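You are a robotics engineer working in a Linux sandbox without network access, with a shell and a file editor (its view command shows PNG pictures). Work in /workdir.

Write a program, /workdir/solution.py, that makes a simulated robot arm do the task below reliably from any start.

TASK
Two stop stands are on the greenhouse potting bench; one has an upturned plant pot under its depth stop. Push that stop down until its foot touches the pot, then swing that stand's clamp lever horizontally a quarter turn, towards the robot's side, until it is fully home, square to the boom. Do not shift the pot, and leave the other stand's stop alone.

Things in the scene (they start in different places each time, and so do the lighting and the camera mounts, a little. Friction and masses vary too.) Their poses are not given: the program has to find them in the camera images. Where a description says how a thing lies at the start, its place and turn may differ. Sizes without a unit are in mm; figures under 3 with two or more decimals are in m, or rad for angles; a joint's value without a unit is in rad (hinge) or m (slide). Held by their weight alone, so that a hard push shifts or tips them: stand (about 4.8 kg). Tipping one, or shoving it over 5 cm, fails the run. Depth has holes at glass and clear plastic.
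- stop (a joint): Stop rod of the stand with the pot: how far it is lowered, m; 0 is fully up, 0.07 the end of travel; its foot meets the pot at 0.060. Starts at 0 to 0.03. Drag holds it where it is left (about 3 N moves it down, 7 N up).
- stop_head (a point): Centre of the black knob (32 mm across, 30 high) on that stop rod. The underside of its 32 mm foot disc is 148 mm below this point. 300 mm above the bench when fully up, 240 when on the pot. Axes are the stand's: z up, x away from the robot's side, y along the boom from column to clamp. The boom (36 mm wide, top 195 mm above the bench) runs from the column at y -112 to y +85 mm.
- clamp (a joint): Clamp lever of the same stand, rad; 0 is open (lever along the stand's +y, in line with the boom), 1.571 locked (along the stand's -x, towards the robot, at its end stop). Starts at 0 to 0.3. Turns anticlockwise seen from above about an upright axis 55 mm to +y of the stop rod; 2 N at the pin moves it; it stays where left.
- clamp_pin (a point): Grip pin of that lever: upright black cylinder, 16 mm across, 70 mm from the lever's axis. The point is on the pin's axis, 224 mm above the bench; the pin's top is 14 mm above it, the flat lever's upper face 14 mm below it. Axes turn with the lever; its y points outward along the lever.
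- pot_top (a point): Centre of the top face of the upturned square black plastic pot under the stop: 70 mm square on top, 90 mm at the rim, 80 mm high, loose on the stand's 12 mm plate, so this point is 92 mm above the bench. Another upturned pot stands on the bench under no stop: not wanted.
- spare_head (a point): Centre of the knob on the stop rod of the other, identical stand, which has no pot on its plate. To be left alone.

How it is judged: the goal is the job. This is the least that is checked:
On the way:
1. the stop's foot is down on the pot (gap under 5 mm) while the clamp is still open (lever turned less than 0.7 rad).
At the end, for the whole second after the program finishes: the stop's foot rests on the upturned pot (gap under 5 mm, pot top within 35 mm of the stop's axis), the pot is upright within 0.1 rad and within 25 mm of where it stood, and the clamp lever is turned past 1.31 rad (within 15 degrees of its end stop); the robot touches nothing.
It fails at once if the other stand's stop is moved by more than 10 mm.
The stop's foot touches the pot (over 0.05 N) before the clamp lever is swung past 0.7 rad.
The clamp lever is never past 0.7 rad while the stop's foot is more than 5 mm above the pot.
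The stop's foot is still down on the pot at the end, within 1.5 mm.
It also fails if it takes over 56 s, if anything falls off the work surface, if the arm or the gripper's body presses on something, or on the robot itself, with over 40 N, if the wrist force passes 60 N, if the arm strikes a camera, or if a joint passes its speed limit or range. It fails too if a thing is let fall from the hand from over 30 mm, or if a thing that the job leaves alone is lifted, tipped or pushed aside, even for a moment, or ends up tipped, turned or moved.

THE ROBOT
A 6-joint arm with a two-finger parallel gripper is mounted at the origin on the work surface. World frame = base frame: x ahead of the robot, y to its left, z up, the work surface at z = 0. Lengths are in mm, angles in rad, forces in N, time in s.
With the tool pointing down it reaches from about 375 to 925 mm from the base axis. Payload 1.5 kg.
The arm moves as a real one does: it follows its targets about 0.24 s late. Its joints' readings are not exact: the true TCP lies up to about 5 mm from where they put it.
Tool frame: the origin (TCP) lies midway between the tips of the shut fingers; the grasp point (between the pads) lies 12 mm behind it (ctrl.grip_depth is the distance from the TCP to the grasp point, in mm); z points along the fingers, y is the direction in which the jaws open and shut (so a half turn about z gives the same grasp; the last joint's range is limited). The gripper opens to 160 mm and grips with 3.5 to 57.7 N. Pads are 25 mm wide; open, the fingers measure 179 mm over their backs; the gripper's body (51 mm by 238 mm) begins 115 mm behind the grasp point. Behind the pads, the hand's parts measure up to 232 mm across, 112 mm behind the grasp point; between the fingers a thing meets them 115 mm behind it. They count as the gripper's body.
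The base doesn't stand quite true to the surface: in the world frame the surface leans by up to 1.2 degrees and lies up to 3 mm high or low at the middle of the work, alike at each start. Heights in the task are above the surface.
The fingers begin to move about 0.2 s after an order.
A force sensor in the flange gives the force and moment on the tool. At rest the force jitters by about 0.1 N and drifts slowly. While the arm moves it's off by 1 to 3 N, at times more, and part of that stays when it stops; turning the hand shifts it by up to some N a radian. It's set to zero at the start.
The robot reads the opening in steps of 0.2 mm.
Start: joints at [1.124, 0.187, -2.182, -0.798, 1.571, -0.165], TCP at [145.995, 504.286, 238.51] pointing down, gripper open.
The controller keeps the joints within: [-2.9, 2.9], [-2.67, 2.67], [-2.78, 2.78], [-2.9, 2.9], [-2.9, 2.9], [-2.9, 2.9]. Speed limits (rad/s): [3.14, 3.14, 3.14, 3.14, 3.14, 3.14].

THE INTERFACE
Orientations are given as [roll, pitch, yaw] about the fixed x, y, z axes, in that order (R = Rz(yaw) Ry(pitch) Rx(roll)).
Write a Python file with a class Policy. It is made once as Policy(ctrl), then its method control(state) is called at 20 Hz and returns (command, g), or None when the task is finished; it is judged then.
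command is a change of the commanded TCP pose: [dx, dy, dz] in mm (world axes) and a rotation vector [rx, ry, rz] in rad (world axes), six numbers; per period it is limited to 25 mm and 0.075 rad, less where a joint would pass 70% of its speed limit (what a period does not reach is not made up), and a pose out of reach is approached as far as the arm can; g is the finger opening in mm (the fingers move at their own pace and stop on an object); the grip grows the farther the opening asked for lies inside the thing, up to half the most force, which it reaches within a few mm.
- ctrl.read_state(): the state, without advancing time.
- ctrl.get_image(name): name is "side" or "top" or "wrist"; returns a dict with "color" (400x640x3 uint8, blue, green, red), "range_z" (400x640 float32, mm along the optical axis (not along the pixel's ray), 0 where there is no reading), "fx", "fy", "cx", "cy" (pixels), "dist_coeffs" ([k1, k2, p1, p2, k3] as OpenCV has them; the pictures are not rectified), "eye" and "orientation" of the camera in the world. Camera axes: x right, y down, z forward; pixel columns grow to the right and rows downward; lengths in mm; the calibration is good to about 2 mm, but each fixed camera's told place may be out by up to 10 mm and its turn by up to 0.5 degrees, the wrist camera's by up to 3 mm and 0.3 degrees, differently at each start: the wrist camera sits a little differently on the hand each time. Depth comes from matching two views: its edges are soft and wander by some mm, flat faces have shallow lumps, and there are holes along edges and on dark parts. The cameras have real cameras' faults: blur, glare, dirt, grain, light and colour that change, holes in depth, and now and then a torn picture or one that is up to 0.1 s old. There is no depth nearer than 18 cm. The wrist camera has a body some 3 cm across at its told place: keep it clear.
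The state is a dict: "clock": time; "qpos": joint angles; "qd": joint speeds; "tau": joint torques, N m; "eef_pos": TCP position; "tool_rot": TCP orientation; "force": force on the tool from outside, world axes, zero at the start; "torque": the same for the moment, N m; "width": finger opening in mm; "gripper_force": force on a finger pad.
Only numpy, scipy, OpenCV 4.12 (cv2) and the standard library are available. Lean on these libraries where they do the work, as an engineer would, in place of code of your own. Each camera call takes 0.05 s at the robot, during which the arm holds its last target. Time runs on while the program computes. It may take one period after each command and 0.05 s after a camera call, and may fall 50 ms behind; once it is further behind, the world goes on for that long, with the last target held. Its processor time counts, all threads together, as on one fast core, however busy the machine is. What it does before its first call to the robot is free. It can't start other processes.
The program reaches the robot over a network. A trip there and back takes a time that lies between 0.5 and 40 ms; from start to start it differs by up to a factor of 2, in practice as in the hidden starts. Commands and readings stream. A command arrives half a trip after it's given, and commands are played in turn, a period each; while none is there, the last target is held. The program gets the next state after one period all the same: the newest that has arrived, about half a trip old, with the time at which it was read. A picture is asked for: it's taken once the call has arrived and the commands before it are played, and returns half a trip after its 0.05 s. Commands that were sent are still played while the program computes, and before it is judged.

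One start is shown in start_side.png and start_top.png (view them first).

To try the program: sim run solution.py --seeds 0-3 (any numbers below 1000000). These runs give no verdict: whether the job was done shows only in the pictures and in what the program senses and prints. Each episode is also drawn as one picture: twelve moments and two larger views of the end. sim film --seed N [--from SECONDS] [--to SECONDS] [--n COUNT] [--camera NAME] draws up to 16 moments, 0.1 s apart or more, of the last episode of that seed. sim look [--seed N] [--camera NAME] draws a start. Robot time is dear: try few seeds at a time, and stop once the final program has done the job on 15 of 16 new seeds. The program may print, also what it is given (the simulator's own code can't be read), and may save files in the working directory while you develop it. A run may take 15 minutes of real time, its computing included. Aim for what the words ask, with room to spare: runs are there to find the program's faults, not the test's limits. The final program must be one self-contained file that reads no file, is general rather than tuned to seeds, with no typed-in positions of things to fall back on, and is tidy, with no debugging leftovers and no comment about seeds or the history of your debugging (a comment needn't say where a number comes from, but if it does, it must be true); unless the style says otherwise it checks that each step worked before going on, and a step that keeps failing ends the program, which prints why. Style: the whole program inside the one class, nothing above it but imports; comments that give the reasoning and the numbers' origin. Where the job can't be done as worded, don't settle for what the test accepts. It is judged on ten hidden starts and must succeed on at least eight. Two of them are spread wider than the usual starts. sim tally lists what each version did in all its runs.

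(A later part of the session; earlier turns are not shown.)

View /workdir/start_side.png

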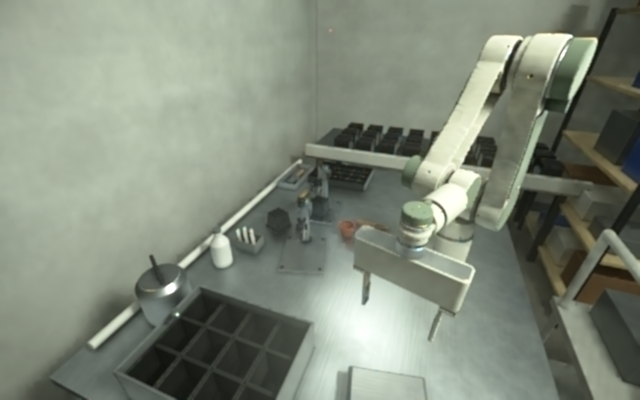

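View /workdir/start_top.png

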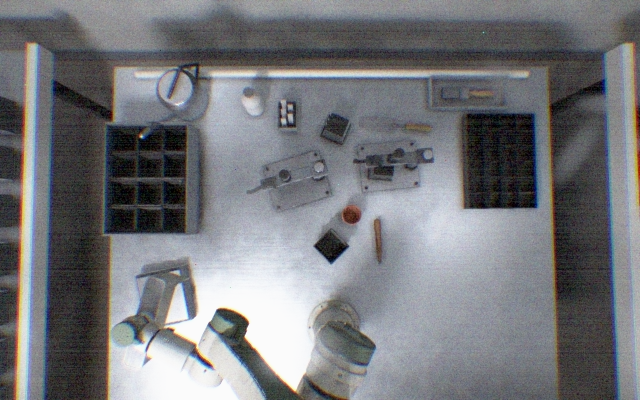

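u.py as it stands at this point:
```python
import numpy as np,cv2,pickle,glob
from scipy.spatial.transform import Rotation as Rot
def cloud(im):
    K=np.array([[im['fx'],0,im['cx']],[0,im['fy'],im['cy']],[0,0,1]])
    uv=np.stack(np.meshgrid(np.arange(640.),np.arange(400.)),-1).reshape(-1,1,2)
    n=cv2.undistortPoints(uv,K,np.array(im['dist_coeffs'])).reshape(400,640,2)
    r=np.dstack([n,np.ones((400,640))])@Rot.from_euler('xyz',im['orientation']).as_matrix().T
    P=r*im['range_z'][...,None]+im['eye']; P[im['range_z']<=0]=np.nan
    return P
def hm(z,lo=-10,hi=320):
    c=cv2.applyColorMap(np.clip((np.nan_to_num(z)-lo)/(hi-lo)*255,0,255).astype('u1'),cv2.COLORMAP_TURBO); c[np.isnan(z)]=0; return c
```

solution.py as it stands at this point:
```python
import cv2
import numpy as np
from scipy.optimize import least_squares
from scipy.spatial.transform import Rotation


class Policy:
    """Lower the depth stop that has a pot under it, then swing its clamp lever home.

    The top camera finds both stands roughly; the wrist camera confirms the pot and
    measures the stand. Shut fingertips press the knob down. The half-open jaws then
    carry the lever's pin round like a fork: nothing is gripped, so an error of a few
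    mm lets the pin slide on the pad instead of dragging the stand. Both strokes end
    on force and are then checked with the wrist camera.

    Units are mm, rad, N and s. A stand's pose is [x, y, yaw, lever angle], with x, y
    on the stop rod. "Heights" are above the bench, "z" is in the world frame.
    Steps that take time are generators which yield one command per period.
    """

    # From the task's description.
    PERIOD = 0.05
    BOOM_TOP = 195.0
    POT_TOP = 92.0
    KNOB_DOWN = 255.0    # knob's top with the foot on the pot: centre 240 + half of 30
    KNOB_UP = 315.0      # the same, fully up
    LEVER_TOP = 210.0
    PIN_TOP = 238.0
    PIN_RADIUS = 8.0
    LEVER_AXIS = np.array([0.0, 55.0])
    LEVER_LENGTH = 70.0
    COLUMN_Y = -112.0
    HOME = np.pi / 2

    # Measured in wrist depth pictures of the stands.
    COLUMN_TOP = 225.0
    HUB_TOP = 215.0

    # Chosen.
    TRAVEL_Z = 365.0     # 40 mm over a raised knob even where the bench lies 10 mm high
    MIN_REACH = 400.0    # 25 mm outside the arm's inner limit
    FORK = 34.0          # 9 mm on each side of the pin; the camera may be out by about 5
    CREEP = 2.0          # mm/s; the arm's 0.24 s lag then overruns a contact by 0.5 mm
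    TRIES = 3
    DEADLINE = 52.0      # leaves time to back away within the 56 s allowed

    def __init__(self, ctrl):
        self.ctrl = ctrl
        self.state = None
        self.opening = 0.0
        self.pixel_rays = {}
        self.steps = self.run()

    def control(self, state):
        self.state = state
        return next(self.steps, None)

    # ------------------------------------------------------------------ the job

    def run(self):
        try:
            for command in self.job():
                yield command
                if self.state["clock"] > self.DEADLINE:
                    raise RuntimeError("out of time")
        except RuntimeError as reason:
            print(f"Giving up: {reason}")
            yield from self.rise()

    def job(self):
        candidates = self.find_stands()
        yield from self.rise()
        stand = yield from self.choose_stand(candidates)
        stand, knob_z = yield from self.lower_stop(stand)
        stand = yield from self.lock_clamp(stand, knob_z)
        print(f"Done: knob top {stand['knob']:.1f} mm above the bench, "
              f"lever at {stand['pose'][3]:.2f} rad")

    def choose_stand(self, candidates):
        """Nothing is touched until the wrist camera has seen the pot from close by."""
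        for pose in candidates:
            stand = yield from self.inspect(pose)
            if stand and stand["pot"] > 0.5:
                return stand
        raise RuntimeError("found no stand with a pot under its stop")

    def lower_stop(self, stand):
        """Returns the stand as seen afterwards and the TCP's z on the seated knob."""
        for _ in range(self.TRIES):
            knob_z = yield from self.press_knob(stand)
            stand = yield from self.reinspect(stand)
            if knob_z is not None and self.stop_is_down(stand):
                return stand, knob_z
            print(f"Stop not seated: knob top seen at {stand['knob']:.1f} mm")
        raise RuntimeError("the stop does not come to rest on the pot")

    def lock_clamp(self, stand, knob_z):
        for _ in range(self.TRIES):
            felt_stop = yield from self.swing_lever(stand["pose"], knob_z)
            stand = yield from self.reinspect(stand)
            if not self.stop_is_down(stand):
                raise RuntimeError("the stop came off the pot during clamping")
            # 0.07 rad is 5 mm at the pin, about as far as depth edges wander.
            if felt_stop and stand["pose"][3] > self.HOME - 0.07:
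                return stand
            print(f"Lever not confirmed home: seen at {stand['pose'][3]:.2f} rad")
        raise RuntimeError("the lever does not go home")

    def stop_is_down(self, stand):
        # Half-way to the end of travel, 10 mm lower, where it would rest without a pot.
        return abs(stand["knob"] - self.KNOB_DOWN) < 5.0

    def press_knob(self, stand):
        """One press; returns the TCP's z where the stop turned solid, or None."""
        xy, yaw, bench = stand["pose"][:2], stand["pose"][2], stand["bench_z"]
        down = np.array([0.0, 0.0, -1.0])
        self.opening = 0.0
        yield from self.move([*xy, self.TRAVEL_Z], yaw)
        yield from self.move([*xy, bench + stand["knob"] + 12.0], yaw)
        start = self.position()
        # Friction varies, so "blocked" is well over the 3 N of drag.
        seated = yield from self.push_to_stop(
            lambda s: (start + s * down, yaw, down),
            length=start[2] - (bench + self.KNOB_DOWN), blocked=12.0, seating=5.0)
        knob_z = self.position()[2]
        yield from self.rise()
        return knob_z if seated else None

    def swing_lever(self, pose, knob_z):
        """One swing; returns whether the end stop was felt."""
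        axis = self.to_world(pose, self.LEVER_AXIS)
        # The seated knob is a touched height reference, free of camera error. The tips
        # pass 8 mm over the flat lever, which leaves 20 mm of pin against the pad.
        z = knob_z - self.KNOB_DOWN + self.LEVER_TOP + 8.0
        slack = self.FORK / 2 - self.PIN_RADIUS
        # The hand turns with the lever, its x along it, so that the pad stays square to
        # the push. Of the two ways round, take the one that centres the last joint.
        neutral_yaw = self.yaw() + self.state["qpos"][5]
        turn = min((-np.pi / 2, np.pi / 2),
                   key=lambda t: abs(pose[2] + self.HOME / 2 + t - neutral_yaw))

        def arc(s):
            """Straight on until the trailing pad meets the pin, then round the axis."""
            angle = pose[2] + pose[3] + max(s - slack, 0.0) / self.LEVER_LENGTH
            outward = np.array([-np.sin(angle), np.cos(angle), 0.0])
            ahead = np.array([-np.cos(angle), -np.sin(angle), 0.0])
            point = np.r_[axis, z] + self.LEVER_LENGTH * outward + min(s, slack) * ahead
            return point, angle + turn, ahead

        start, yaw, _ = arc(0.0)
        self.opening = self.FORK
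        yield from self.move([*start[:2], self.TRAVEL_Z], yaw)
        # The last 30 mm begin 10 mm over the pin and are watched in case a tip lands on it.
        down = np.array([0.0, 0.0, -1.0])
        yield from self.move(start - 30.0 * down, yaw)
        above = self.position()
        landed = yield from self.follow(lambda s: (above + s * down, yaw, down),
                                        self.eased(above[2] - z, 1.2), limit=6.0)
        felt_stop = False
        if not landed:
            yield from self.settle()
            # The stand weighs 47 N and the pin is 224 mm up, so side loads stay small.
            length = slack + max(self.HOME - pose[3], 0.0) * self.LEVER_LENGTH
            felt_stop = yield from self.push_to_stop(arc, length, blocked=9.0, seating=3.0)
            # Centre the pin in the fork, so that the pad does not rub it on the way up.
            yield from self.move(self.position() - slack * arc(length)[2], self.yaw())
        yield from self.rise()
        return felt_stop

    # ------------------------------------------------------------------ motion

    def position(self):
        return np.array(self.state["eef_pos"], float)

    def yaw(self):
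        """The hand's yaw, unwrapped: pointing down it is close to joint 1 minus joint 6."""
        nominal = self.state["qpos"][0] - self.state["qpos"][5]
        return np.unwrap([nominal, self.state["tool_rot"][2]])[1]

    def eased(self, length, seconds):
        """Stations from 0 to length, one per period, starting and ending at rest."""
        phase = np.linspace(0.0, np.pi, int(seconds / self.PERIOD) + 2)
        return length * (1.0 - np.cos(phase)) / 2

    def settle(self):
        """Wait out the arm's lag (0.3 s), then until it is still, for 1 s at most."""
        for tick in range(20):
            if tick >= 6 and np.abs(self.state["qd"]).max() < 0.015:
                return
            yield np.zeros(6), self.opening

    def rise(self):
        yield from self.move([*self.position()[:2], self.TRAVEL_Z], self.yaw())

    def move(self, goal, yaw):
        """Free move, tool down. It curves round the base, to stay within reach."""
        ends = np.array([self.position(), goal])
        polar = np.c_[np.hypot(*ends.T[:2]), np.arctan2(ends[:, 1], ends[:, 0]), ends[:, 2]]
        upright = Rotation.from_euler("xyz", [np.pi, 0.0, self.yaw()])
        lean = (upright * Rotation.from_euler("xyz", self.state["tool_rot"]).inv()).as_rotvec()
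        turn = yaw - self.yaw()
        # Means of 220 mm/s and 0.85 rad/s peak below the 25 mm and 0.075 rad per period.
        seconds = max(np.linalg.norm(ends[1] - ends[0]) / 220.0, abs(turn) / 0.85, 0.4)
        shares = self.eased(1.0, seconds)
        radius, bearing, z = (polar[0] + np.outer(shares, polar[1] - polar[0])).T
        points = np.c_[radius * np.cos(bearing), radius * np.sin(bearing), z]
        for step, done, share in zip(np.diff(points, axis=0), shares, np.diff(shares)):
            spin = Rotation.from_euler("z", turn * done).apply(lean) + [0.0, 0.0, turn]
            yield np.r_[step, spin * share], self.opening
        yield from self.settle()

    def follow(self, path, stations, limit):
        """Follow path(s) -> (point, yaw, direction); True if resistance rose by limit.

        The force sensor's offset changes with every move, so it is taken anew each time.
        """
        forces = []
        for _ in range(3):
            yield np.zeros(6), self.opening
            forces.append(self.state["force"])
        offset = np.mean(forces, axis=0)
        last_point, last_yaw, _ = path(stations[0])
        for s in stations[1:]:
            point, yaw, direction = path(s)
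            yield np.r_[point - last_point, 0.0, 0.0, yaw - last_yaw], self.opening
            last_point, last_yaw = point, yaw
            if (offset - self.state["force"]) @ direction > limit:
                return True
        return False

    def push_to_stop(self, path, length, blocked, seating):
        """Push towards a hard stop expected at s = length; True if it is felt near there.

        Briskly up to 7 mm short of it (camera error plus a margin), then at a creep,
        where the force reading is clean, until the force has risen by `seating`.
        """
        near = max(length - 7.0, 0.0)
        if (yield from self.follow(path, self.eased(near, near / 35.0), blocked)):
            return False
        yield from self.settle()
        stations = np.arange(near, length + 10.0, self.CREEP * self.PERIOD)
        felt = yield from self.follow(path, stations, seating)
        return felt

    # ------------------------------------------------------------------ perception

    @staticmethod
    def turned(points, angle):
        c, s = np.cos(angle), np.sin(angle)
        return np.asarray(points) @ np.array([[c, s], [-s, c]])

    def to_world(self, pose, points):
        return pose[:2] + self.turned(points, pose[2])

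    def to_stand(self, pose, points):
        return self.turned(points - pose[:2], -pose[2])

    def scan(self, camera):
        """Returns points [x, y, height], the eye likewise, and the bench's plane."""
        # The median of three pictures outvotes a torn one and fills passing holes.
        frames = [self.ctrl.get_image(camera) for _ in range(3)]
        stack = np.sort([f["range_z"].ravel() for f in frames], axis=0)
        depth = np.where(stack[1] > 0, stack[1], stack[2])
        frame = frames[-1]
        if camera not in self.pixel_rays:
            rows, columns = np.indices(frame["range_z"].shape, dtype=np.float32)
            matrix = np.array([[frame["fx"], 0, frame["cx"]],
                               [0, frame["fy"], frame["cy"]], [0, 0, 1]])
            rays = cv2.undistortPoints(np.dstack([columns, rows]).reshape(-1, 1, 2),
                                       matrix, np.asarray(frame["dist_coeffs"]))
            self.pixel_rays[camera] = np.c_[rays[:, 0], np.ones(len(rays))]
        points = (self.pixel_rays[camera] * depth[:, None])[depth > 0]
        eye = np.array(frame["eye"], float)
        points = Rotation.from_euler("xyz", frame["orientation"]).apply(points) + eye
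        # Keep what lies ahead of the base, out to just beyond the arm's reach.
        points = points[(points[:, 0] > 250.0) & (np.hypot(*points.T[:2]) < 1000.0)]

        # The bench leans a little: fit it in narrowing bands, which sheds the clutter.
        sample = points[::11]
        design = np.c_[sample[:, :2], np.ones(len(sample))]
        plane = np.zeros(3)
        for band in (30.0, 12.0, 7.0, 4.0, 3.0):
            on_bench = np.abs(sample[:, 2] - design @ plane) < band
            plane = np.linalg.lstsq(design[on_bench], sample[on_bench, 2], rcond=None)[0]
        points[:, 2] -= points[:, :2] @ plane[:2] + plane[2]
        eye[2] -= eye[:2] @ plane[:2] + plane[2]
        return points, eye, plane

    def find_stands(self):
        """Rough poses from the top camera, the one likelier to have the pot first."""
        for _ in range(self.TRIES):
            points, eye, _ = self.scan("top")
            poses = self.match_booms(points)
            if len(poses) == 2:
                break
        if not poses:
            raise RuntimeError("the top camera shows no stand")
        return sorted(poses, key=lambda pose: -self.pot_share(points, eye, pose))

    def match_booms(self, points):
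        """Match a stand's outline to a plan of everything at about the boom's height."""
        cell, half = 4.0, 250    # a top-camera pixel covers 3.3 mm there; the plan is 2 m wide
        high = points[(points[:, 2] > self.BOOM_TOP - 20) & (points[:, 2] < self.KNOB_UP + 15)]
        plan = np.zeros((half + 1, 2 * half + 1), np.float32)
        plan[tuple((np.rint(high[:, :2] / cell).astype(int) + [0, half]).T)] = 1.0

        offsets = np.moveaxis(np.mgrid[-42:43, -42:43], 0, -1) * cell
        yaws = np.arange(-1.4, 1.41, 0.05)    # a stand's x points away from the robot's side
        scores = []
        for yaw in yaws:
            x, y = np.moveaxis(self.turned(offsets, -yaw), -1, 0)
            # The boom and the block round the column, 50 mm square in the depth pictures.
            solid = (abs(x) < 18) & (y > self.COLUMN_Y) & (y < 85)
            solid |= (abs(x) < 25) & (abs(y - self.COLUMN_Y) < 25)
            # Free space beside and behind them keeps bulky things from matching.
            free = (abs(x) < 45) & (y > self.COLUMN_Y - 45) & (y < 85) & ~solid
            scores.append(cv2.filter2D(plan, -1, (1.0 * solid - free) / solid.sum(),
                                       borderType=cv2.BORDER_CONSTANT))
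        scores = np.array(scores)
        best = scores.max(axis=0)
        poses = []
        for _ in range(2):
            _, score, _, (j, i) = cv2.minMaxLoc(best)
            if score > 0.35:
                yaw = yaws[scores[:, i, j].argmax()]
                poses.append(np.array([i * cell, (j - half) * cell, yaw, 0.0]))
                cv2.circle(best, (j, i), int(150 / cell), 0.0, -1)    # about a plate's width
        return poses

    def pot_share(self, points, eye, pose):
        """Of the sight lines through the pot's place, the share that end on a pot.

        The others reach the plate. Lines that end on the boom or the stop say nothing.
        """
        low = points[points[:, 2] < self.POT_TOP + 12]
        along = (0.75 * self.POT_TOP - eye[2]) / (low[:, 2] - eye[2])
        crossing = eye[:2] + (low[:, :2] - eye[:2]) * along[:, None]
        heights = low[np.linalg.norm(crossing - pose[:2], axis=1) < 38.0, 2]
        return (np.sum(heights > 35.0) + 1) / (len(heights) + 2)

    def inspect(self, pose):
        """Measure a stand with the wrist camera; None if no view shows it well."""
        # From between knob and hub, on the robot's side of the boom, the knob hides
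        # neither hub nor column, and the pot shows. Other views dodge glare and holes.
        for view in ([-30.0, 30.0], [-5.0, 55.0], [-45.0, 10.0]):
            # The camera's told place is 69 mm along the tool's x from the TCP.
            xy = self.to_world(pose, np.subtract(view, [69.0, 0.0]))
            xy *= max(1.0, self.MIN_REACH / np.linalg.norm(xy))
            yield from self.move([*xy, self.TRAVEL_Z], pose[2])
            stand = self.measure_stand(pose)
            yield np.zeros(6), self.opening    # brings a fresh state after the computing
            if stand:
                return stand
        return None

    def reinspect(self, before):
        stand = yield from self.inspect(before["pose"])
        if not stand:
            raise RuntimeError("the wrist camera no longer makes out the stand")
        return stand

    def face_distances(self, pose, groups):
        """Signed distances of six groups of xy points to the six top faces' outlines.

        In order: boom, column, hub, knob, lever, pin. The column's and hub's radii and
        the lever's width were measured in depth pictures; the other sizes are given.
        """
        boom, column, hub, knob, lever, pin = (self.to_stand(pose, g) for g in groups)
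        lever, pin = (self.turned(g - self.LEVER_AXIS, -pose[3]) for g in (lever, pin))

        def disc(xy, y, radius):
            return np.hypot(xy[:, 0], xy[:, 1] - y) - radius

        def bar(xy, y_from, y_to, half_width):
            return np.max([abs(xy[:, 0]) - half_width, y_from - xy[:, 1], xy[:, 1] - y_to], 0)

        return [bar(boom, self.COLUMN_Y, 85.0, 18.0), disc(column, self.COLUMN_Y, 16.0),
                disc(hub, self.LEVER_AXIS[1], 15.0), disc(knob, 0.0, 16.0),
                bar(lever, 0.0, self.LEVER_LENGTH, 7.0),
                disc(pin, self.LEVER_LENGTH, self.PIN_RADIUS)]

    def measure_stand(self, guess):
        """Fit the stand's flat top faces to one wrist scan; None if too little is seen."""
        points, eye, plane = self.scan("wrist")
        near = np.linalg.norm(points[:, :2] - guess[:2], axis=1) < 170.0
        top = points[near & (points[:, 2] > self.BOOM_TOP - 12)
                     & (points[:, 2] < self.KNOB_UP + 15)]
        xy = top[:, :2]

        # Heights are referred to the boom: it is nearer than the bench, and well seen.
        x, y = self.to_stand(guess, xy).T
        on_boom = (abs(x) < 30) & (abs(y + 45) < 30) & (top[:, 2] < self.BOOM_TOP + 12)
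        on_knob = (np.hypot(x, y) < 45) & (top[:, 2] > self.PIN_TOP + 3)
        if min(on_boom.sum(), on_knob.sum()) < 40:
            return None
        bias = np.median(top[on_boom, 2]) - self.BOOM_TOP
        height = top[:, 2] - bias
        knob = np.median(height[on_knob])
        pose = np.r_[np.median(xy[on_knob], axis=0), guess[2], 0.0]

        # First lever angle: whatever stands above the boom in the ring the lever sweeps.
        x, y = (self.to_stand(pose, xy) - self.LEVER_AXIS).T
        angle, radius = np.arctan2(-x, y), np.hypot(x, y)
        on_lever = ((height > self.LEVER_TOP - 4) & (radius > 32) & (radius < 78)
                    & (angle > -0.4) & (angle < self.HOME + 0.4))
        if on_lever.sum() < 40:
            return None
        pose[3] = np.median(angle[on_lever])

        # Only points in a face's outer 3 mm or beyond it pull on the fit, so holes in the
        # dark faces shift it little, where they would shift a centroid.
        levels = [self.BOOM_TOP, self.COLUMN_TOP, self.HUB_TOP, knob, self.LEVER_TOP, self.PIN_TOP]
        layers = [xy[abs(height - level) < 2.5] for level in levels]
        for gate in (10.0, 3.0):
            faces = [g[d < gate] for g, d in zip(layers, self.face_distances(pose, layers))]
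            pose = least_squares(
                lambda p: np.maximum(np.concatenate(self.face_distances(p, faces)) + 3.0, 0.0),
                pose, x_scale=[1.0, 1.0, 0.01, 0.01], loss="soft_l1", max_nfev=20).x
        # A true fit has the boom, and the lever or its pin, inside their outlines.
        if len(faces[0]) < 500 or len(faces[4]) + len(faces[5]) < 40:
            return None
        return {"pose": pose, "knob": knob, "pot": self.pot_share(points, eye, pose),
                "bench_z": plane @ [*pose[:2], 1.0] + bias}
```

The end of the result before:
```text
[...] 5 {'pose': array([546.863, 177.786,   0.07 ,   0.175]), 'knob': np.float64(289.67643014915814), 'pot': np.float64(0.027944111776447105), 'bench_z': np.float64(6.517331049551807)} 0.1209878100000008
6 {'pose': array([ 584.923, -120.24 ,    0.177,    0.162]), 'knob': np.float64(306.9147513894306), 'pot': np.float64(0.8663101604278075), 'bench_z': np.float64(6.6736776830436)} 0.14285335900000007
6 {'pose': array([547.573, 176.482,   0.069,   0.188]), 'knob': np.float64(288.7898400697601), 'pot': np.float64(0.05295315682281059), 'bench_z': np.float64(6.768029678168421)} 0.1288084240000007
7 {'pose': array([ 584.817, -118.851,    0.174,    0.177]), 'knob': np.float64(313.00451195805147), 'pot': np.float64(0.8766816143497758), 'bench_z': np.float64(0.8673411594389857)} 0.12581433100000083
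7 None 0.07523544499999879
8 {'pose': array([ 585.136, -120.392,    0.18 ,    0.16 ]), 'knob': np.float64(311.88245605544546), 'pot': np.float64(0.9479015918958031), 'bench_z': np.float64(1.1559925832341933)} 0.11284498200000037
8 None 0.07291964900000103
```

```bash
cd /workdir; python3 - <<'E'
s=open('solution.py').read()
s=s.replace("""        knob = np.median(height[on_knob])
""","""        on_knob &= height > np.percentile(height[on_knob], 85) - 4    # its top, not its side
        knob = np.median(height[on_knob])
""")
s=s.replace("""        felt = yield from self.follow(path, stations, seating)
        return felt
""","""        return (yield from self.follow(path, stations, seating))
""")
open('solution.py','w').write(s)
E
cat > tail.txt <<'E'

import pickle,time
Base=Policy
np.set_printoptions(precision=3,suppress=True)
class Policy(Base):
    def __init__(s,c): super().__init__(c); s.log=[]; s.tag=0; s.n=0; s.sc=[]
    def scan(s,c):
        r=super().scan(c); s.sc.append((r[0].astype('f4'),r[1],r[2])); return r
    def measure_stand(s,g):
        r=super().measure_stand(g); print('%.1f'%s.state['clock'], r and (r['pose'],np.array([r['knob'],r['pot'],r['bench_z']]))); return r
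    def follow(s,p,st,limit):
        s.n+=1; s.tag=s.n; r=yield from super().follow(p,st,limit); s.tag=0
        print(' follow',s.n,'%.1f'%s.state['clock'],r,s.position(),s.state['force'],'q6 %.2f'%s.state['qpos'][5]); return r
    def control(s,st):
        r=super().control(st); s.log.append((st,r,s.tag))
        if r is None: pickle.dump((s.log,s.sc),open('d/r%d.pk'%time.time_ns(),'wb'))
        return r
E
cat solution.py tail.txt > dev.py; sim run dev.py --seeds 1
```

```text
seed 1: ran (34.12 s, 0.52 s of it while the program computed)
  peaks (forces smoothed over 0.04 s; joint_speed as a share of its limit): {'wrist_N': 8.87, 'joint_speed': 0.48}
  printed:
    5.3 (array([ 583.962, -119.459,    0.175,    0.175]), array([313.232,   0.923,   0.791]))
     follow 1 9.6 False [ 585.195 -119.242  265.1  ] [-3.392  2.658  3.384] q6 -0.52
     follow 2 13.2 True [ 584.854 -119.659  256.216] [-4.959  1.977  8.072] q6 -0.52
    15.4 (array([ 584.144, -118.726,    0.174,    0.183]), array([254.97 ,   0.921,   0.804]))
     follow 3 20.3 False [550.212   1.344 221.419] [-5.92   4.205 -0.151] q6 1.06
     follow 4 23.6 False [504.701 -75.247 218.308] [-4.749  2.477 -1.008] q6 -0.36
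     follow 5 29.7 True [508.44  -87.903 217.799] [-8.131  4.488  1.355] q6 -0.57
    32.6 (array([ 584.104, -118.621,    0.172,    1.573]), array([254.893,   0.925,   0.734]))
    Done: knob top 254.9 mm above the bench, lever at 1.57 rad
seed 1 drawn, picture: /workdir/pics/film_14_1.png
1 run
```

View /workdir/pics/film_14_1.png

```bash
cd /workdir; cat > lg.py <<'E'
from u import *
import sys
np.set_printoptions(precision=1,suppress=True,linewidth=200,floatmode='fixed')
L,_=pickle.load(open(sorted(glob.glob('d/r*'))[int(sys.argv[1])],'rb'))
c=np.array([145.995,504.286,238.51]);R=eval(sys.argv[2])
for i,(st,r,tag) in enumerate(L[:-1]):
    if any(a<st['clock']<b for a,b in R) and i%int(sys.argv[3])==0:
        print('%.2f'%st['clock'],tag,st['eef_pos'],'err',st['eef_pos']-c,'F',st['force'],'Ft',Rot.from_euler('xyz',st['tool_rot']).inv().apply(st['force']),'%.3f %.3f %.3f'%tuple(st['tool_rot']),'%.1f'%st['width'])
    c=c+r[0][:3]
E
python3 lg.py -1 "[(6.5,14.3),(18.8,31)]" 4
```

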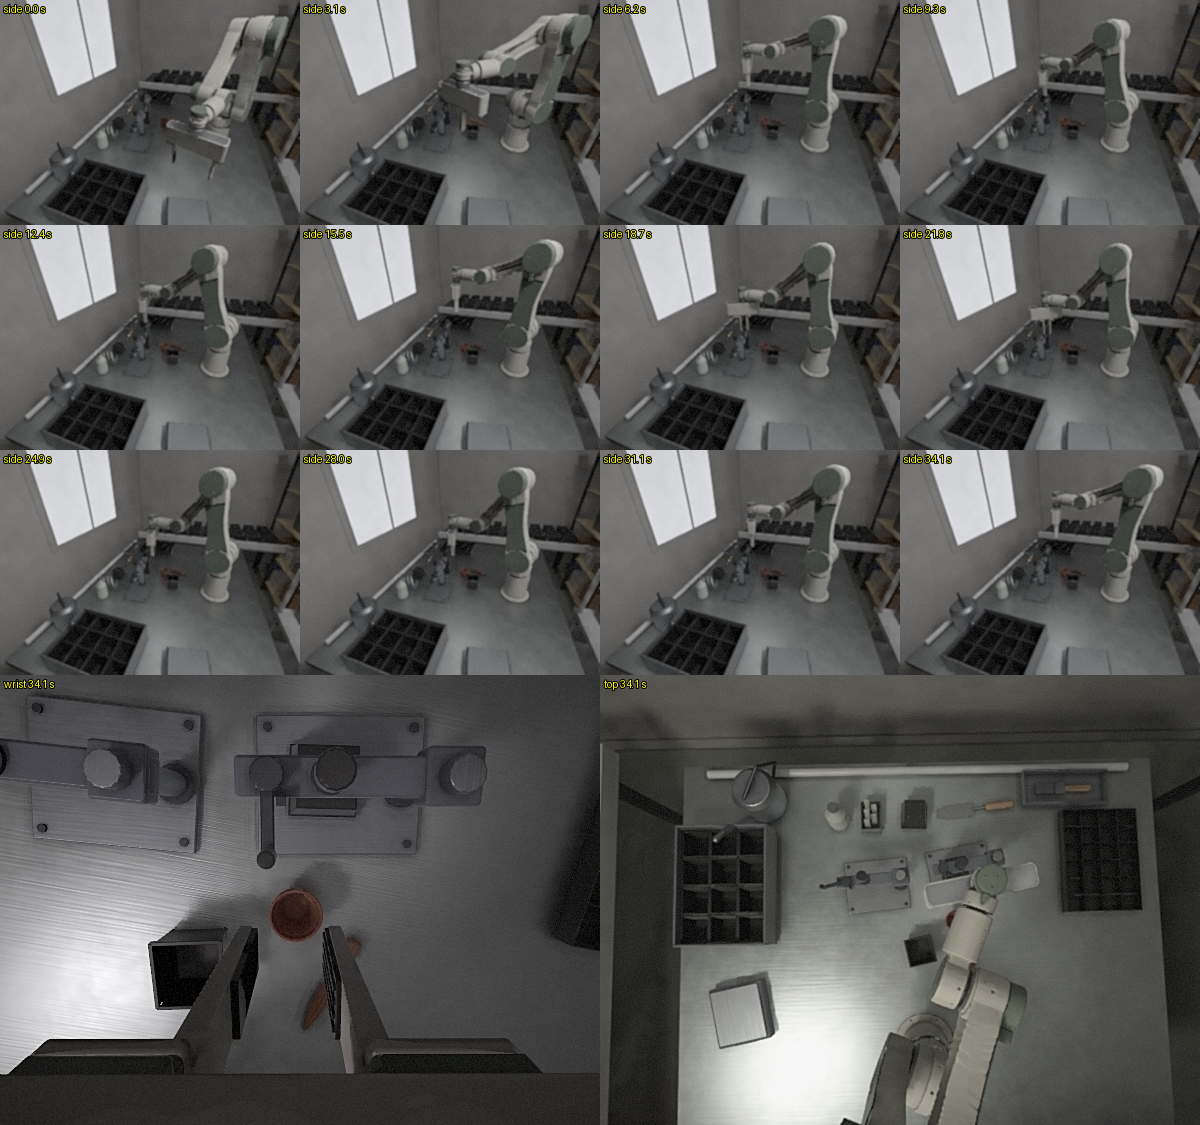

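```text
6.66 0 [ 582.8 -119.6  365.4] err [-1.0  0.2  0.4] F [-4.0 -0.0 -0.1] Ft [-3.9 -0.6  0.1] 3.141 -0.001 0.174 0.5
6.86 0 [ 583.5 -119.6  365.2] err [-0.6  0.1 10.0] F [-3.7  0.5  0.1] Ft [-3.5 -1.1 -0.1] 3.142 -0.000 0.174 0.5
7.06 0 [ 585.2 -120.0  357.8] err [ 0.5 -0.4 27.6] F [-3.6 -0.4  0.9] Ft [-3.7 -0.3 -0.9] 3.140 -0.004 0.174 0.5
7.26 0 [ 583.6 -119.4  334.0] err [-1.2  0.3  8.5] F [-4.0 -0.4 -1.0] Ft [-4.0 -0.3  1.0] -3.139 0.005 0.175 0.5
7.46 0 [ 584.8 -119.7  327.4] err [ 0.0 -0.0  1.8] F [-3.9 -0.4  0.4] Ft [-3.9 -0.3 -0.4] -3.141 0.001 0.175 0.5
7.66 1 [ 585.0 -119.7  326.5] err [ 0.2 -0.1  0.9] F [-4.6 -0.2  0.4] Ft [-4.5 -0.6 -0.4] 3.141 -0.000 0.175 0.5
7.86 1 [ 584.9 -119.7  325.9] err [ 0.1 -0.0  0.8] F [-3.5 -0.4  0.2] Ft [-3.5 -0.2 -0.2] 3.142 0.000 0.175 0.5
8.06 1 [ 584.9 -119.7  325.3] err [ 0.2 -0.0  3.8] F [-4.1  0.1  0.8] Ft [-4.1 -0.8 -0.8] 3.141 0.000 0.175 0.5
8.26 1 [ 584.9 -119.6  322.1] err [ 0.1 -0.0  7.4] F [-4.1 -0.4  0.3] Ft [-4.1 -0.4 -0.3] -3.142 0.000 0.175 0.5
8.46 1 [ 584.8 -119.6  315.8] err [ 0.1 -0.0 10.3] F [-4.1 -0.1  0.3] Ft [-4.1 -0.6 -0.3] -3.141 0.001 0.175 0.5
8.66 1 [ 585.0 -119.6  307.6] err [ 0.2  0.1 12.7] F [-6.6  0.8  3.2] Ft [-6.4 -1.9 -3.2] -3.141 -0.000 0.175 0.5
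8.86 1 [ 585.0 -119.4  297.2] err [ 0.3  0.2 13.0] F [-6.1  0.8  3.8] Ft [-5.9 -1.8 -3.8] -3.141 0.000 0.175 0.5
9.06 1 [ 585.1 -119.2  286.6] err [ 0.3  0.4 12.0] F [-5.0  1.5  3.2] Ft [-4.6 -2.4 -3.2] -3.140 -0.000 0.175 0.5
9.26 1 [ 585.1 -119.1  276.8] err [0.4 0.6 9.7] F [-4.8  2.7  3.5] Ft [-4.2 -3.4 -3.5] -3.140 -0.000 0.175 0.5
9.46 1 [ 585.2 -119.1  269.1] err [0.4 0.5 6.5] F [-3.7  2.4  2.6] Ft [-3.2 -3.0 -2.6] -3.141 -0.000 0.175 0.5
9.66 0 [ 585.2 -119.3  264.2] err [0.4 0.3 2.6] F [-3.4  1.9  3.5] Ft [-3.1 -2.4 -3.5] -3.141 -0.000 0.175 0.5
9.86 0 [ 585.1 -119.5  262.4] err [0.3 0.1 0.8] F [-3.2  2.1  3.1] Ft [-2.8 -2.6 -3.1] 3.141 0.000 0.175 0.5
10.06 2 [ 585.1 -119.5  262.0] err [0.3 0.1 0.4] F [-3.0  1.8  3.0] Ft [-2.6 -2.3 -3.0] 3.141 0.000 0.175 0.5
10.26 2 [ 585.1 -119.5  261.9] err [0.3 0.1 0.7] F [-2.2  1.9  2.9] Ft [-1.9 -2.2 -2.9] 3.141 0.000 0.175 0.5
10.46 2 [ 585.0 -119.5  261.5] err [0.3 0.1 0.7] F [-1.9  1.7  3.1] Ft [-1.6 -2.0 -3.1] 3.141 0.000 0.175 0.5
10.66 2 [ 584.8 -119.7  260.9] err [ 0.1 -0.1  0.5] F [-1.6  1.6  3.2] Ft [-1.3 -1.9 -3.2] 3.141 0.001 0.175 0.5
10.86 2 [ 584.8 -119.7  260.5] err [ 0.1 -0.1  0.5] F [-1.2  1.6  3.1] Ft [-0.9 -1.8 -3.1] 3.142 0.001 0.175 0.5
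11.06 2 [ 584.8 -119.7  260.1] err [ 0.1 -0.1  0.5] F [-1.2  1.5  2.9] Ft [-1.0 -1.7 -2.9] -3.142 0.001 0.175 0.5
11.26 2 [ 584.8 -119.7  259.7] err [-0.0 -0.1  0.5] F [-1.2  1.3  3.1] Ft [-0.9 -1.5 -3.1] 3.142 0.001 0.175 0.5
11.46 2 [ 584.8 -119.7  259.3] err [-0.0 -0.1  0.5] F [-1.3  1.2  3.1] Ft [-1.1 -1.5 -3.1] -3.142 0.001 0.175 0.5
11.66 2 [ 584.8 -119.7  258.9] err [-0.0 -0.1  0.5] F [-1.1  0.9  3.2] Ft [-0.9 -1.1 -3.2] -3.142 0.001 0.175 0.5
11.86 2 [ 584.8 -119.7  258.5] err [ 0.0 -0.1  0.5] F [-1.4  0.9  2.9] Ft [-1.2 -1.2 -2.9] -3.142 0.001 0.175 0.5
12.06 2 [ 584.8 -119.7  258.1] err [ 0.0 -0.1  0.5] F [-1.3  0.9  3.2] Ft [-1.2 -1.2 -3.2] -3.141 0.001 0.175 0.5
12.26 2 [ 584.8 -119.7  257.7] err [ 0.0 -0.0  0.5] F [-1.4  1.1  3.2] Ft [-1.1 -1.4 -3.2] -3.141 0.001 0.175 0.5
12.46 2 [ 584.8 -119.7  257.3] err [ 0.0 -0.0  0.5] F [-1.7  0.7  3.2] Ft [-1.5 -1.0 -3.2] -3.141 0.001 0.175 0.5
12.66 2 [ 584.8 -119.7  256.9] err [ 0.0 -0.0  0.5] F [-1.8  1.0  3.4] Ft [-1.6 -1.3 -3.4] -3.141 0.001 0.175 0.5
12.86 2 [ 584.8 -119.7  256.5] err [ 0.0 -0.0  0.5] F [-1.7  1.1  3.5] Ft [-1.5 -1.4 -3.5] -3.141 0.001 0.175 0.5
13.06 2 [ 584.8 -119.7  256.2] err [ 0.0 -0.0  0.6] F [-3.0  1.3  5.1] Ft [-2.7 -1.8 -5.1] -3.142 0.001 0.175 0.5
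13.26 0 [ 584.9 -119.7  256.2] err [ 0.1 -0.0 -1.7] F [-5.5  2.4  8.3] Ft [-5.0 -3.3 -8.3] 3.141 0.000 0.175 0.5
13.46 0 [ 581.7 -119.9  256.6] err [ -3.0  -0.3 -53.1] F [-3.7 -0.9 -1.4] Ft [-3.8  0.3  1.4] -3.139 0.011 0.174 0.5
13.66 0 [ 582.1 -119.9  295.1] err [ -2.7  -0.3 -66.3] F [-3.0 -0.2 -0.4] Ft [-3.0 -0.3  0.4] -3.138 0.013 0.174 0.5
13.86 0 [ 585.4 -121.0  346.6] err [  0.6  -1.4 -17.5] F [-3.6  0.2  1.0] Ft [-3.5 -0.8 -1.0] 3.138 0.001 0.174 0.5
14.06 0 [ 583.4 -120.0  358.4] err [-1.4 -0.4 -5.7] F [-3.5 -0.0 -0.4] Ft [-3.5 -0.6  0.4] -3.141 0.005 0.174 0.5
14.26 0 [ 583.9 -119.9  361.7] err [-0.8 -0.3 -2.4] F [-3.8 -0.6  0.1] Ft [-3.8 -0.1 -0.1] -3.140 0.004 0.174 0.5
18.83 0 [551.1   1.2 251.1] err [ 0.8 -0.1  1.9] F [-6.0  4.3  0.1] Ft [-6.1  4.2 -0.1] -3.140 -0.001 -1.215 34.0
19.03 3 [550.6   1.3 250.0] err [ 0.4 -0.0  0.8] F [-5.8  3.4  0.4] Ft [-5.2  4.2 -0.4] -3.141 -0.001 -1.214 34.0
19.23 3 [550.4   1.3 249.5] err [0.2 0.0 1.5] F [-5.4  3.6 -0.1] Ft [-5.2  3.8  0.1] -3.141 -0.000 -1.214 34.0
19.43 3 [550.5   1.3 248.3] err [0.2 0.0 5.2] F [-5.6  3.9  0.3] Ft [-5.6  3.9 -0.3] -3.141 -0.001 -1.214 34.0
19.63 3 [550.4   1.3 243.9] err [0.1 0.0 8.3] F [-5.9  4.1  0.0] Ft [-5.9  4.1 -0.0] -3.142 -0.000 -1.214 34.0
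19.83 3 [550.3   1.3 236.9] err [0.0 0.0 9.3] F [-5.4  3.9 -0.2] Ft [-5.6  3.7  0.2] 3.141 -0.000 -1.214 34.0
20.03 3 [550.2   1.3 229.2] err [-0.0  0.0  8.0] F [-5.9  4.1  0.2] Ft [-5.9  4.2 -0.2] 3.141 0.000 -1.214 34.0
20.23 3 [550.2   1.3 222.6] err [-0.0  0.1  4.5] F [-5.6  4.6 -0.3] Ft [-6.3  3.7  0.3] 3.141 0.000 -1.214 34.0
20.43 0 [550.2   1.3 219.1] err [-0.0  0.1  1.1] F [-5.5  4.4 -0.5] Ft [-6.1  3.7  0.5] 3.141 0.000 -1.214 34.0
20.63 4 [550.4   1.3 218.4] err [0.1 0.0 0.4] F [-5.4  3.9  0.2] Ft [-5.5  3.7 -0.2] -3.141 -0.000 -1.214 34.0
20.83 4 [550.3   1.3 218.2] err [0.4 0.1 0.2] F [-5.6  3.4  0.3] Ft [-5.2  4.1 -0.3] -3.142 -0.000 -1.214 34.0
21.03 4 [550.0   1.4 217.8] err [ 2.2  1.0 -0.1] F [-5.7  4.0  0.1] Ft [-5.7  4.0 -0.1] 3.141 -0.000 -1.214 34.0
21.23 4 [547.8   1.0 217.4] err [ 4.5  2.3 -0.6] F [-5.4  4.4 -0.2] Ft [-6.0  3.5  0.2] 3.140 0.000 -1.214 34.0
21.43 4 [544.1  -0.8 217.9] err [ 6.7  3.6 -0.1] F [-5.6  4.3  0.3] Ft [-6.0  3.7 -0.3] 3.141 -0.000 -1.210 34.0
21.63 4 [538.7  -3.5 218.0] err [8.2 5.8 0.1] F [-3.4  4.4 -1.5] Ft [-5.4  1.4  1.5] -3.141 0.000 -1.152 34.0
21.83 4 [532.1  -8.1 218.2] err [8.8 7.9 0.2] F [-3.5  4.5 -0.8] Ft [-5.6  0.8  0.8] -3.141 0.000 -1.044 34.0
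22.03 4 [525.2 -14.4 218.3] err [8.6 9.9 0.3] F [-3.5  4.2 -2.2] Ft [-5.5  0.2  2.2] -3.141 -0.000 -0.912 34.0
22.23 4 [518.5 -22.2 218.4] err [ 7.4 11.6  0.4] F [-2.8  3.5 -1.5] Ft [-4.5 -0.6  1.4] -3.140 -0.000 -0.765 34.0
22.43 4 [512.8 -31.2 218.5] err [ 5.6 12.5  0.5] F [-3.6  3.0 -1.4] Ft [-4.6 -0.4  1.4] -3.140 -0.001 -0.611 34.0
22.63 4 [508.5 -40.9 218.5] err [ 3.6 12.7  0.5] F [-3.9  2.4 -1.2] Ft [-4.5 -0.5  1.2] -3.140 -0.001 -0.458 34.0
22.83 4 [505.8 -50.6 218.4] err [ 1.7 11.8  0.4] F [-3.3  2.8 -1.3] Ft [-4.0 -1.6  1.3] -3.140 -0.001 -0.314 34.0
23.03 4 [504.6 -59.5 218.3] err [ 0.2 10.2  0.3] F [-3.5  2.6 -1.5] Ft [-4.0 -1.9  1.5] -3.140 -0.001 -0.186 34.0
23.23 4 [504.0 -66.8 218.5] err [-0.9  8.0  0.5] F [-3.1  2.1 -1.1] Ft [-3.2 -1.8  1.1] -3.140 -0.002 -0.079 34.0
23.43 4 [504.3 -72.4 218.4] err [-1.1  5.3  0.4] F [-3.8  2.6 -1.4] Ft [-3.8 -2.6  1.4] -3.140 -0.002 0.001 34.0
23.63 0 [504.8 -76.0 218.2] err [-0.7  2.4  0.3] F [-5.5  1.9 -0.3] Ft [-5.4 -2.2  0.3] -3.140 -0.001 0.050 34.0
23.83 0 [505.3 -77.9 218.1] err [-0.3  0.6  0.1] F [-5.5  1.4  0.9] Ft [-5.4 -1.8 -0.9] -3.141 -0.000 0.069 34.0
24.03 5 [505.5 -78.3 218.0] err [-0.1  0.2  0.0] F [-5.4  1.9  0.7] Ft [-5.2 -2.3 -0.7] 3.142 -0.000 0.073 34.0
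24.23 5 [505.6 -78.4 218.0] err [-0.0  0.3  0.0] F [-5.9  1.9  0.7] Ft [-5.7 -2.4 -0.7] 3.141 -0.000 0.073 34.0
24.43 5 [505.6 -78.6 218.0] err [-0.1  0.5  0.0] F [-6.0  2.1  0.6] Ft [-5.8 -2.5 -0.6] 3.141 -0.000 0.076 34.0
24.63 5 [505.7 -79.0 218.0] err [-0.1  0.5 -0.0] F [-5.6  2.2  0.9] Ft [-5.4 -2.6 -0.9] 3.141 -0.000 0.081 34.0
24.83 5 [505.7 -79.4 218.0] err [-0.1  0.5 -0.0] F [-6.0  2.2  0.8] Ft [-5.8 -2.7 -0.8] 3.141 -0.000 0.086 34.0
25.03 5 [505.8 -79.7 218.0] err [-0.1  0.5 -0.0] F [-5.5  2.0  0.8] Ft [-5.3 -2.5 -0.8] 3.141 -0.000 0.092 34.0
25.23 5 [505.9 -80.1 218.0] err [-0.1  0.5 -0.0] F [-5.8  2.1  0.9] Ft [-5.6 -2.7 -0.9] 3.141 -0.000 0.098 34.0
25.43 5 [506.0 -80.5 218.0] err [-0.1  0.5 -0.0] F [-5.5  2.0  1.2] Ft [-5.2 -2.6 -1.2] 3.141 -0.000 0.103 34.0
25.63 5 [506.1 -80.9 217.9] err [-0.2  0.5 -0.0] F [-5.7  1.9  0.9] Ft [-5.5 -2.5 -0.9] 3.141 -0.000 0.109 34.0
25.83 5 [506.2 -81.3 217.9] err [-0.2  0.5 -0.0] F [-5.6  1.9  0.9] Ft [-5.3 -2.5 -0.9] 3.141 -0.000 0.115 34.0
26.03 5 [506.3 -81.7 217.9] err [-0.2  0.4 -0.0] F [-5.8  1.8  0.9] Ft [-5.5 -2.4 -0.9] 3.141 0.000 0.121 34.0
26.23 5 [506.3 -82.1 217.9] err [-0.2  0.4 -0.0] F [-5.4  1.5  0.2] Ft [-5.1 -2.2 -0.2] 3.141 0.000 0.126 34.0
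26.43 5 [506.4 -82.5 217.9] err [-0.2  0.4 -0.0] F [-5.8  1.4  0.1] Ft [-5.5 -2.1 -0.1] 3.141 0.000 0.132 34.0
26.63 5 [506.5 -82.9 217.9] err [-0.2  0.4 -0.1] F [-6.1  1.8  0.3] Ft [-5.8 -2.6 -0.3] 3.141 0.000 0.138 34.0
26.83 5 [506.6 -83.3 217.9] err [-0.2  0.4 -0.1] F [-6.0  1.8  0.3] Ft [-5.6 -2.6 -0.3] 3.141 0.000 0.143 34.0
27.03 5 [506.8 -83.7 217.9] err [-0.2  0.5 -0.1] F [-6.0  2.0  0.2] Ft [-5.6 -2.9 -0.2] 3.141 0.000 0.149 34.0
27.23 5 [506.9 -84.0 217.9] err [-0.2  0.5 -0.1] F [-5.6  1.2  0.0] Ft [-5.4 -2.1 -0.0] 3.141 0.000 0.155 34.0
27.43 5 [507.0 -84.4 217.9] err [-0.2  0.5 -0.1] F [-6.1  1.6 -0.3] Ft [-5.7 -2.6  0.3] 3.141 0.000 0.161 34.0
27.63 5 [507.1 -84.8 217.9] err [-0.2  0.5 -0.1] F [-6.0  1.8 -0.2] Ft [-5.6 -2.7  0.2] 3.141 0.000 0.166 34.0
27.83 5 [507.2 -85.2 217.9] err [-0.2  0.5 -0.1] F [-5.7  1.9 -0.2] Ft [-5.3 -2.8  0.2] 3.141 0.000 0.172 34.0
28.03 5 [507.3 -85.6 217.9] err [-0.2  0.5 -0.1] F [-5.6  1.7 -0.2] Ft [-5.2 -2.7  0.2] 3.141 0.000 0.178 34.0
28.23 5 [507.5 -86.0 217.9] err [-0.2  0.5 -0.1] F [-5.4  1.7 -0.8] Ft [-5.0 -2.6  0.8] 3.141 0.000 0.183 34.0
28.43 5 [507.6 -86.3 217.9] err [-0.2  0.5 -0.1] F [-6.0  1.2 -1.0] Ft [-5.6 -2.3  1.0] 3.141 -0.000 0.189 34.0
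28.63 5 [507.8 -86.7 217.9] err [-0.2  0.5 -0.0] F [-5.6  1.5 -0.9] Ft [-5.2 -2.6  0.9] 3.141 -0.000 0.195 34.0
28.83 5 [507.9 -87.1 217.9] err [-0.2  0.5 -0.0] F [-5.5  1.6 -1.2] Ft [-5.1 -2.7  1.2] 3.141 -0.000 0.201 34.0
29.03 5 [508.0 -87.5 217.9] err [-0.2  0.5 -0.0] F [-5.4  1.8 -0.6] Ft [-4.9 -2.9  0.6] 3.141 -0.000 0.206 34.0
29.23 5 [508.2 -87.8 217.9] err [-0.2  0.6 -0.1] F [-5.4  1.7 -1.0] Ft [-5.0 -2.8  1.0] -3.142 -0.000 0.212 34.0
29.43 5 [508.3 -87.8 217.9] err [-0.2  0.9 -0.1] F [-6.3  3.0 -0.3] Ft [-5.5 -4.3  0.3] -3.141 -0.000 0.218 34.0
29.63 5 [508.4 -87.9 217.8] err [-0.2  1.2 -0.2] F [-7.2  3.6  1.2] Ft [-6.2 -5.2 -1.1] -3.140 -0.001 0.224 34.0
29.83 0 [508.5 -87.9 217.8] err [-0.0  0.3 -0.2] F [-8.6  4.8  1.9] Ft [-7.3 -6.6 -1.8] -3.139 -0.001 0.230 34.0
30.03 0 [508.5 -87.9 217.8] err [ 1.0 -5.3 -0.2] F [-8.5  4.3  1.6] Ft [-7.2 -6.1 -1.6] -3.139 -0.001 0.232 34.0
30.23 0 [509.1 -86.0 219.0] err [ 2.0 -5.6  1.0] F [-3.4  0.2  0.1] Ft [-3.3 -0.9 -0.1] 3.137 -0.002 0.231 34.0
30.43 0 [507.6 -81.9 218.2] err [ 0.4 -1.5  0.3] F [-3.0 -0.3 -0.1] Ft [-2.9 -0.4  0.1] 3.138 0.000 0.233 34.0
30.63 0 [507.3 -80.9 218.2] err [  0.2  -0.5 -15.8] F [-2.8 -0.4 -0.3] Ft [-2.9 -0.2  0.3] 3.139 0.000 0.233 34.0
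30.83 0 [504.9 -79.9 230.5] err [ -2.2   0.5 -60.9] F [-3.8 -0.9 -1.5] Ft [-3.9 -0.0  1.5] -3.140 0.007 0.233 34.0
```

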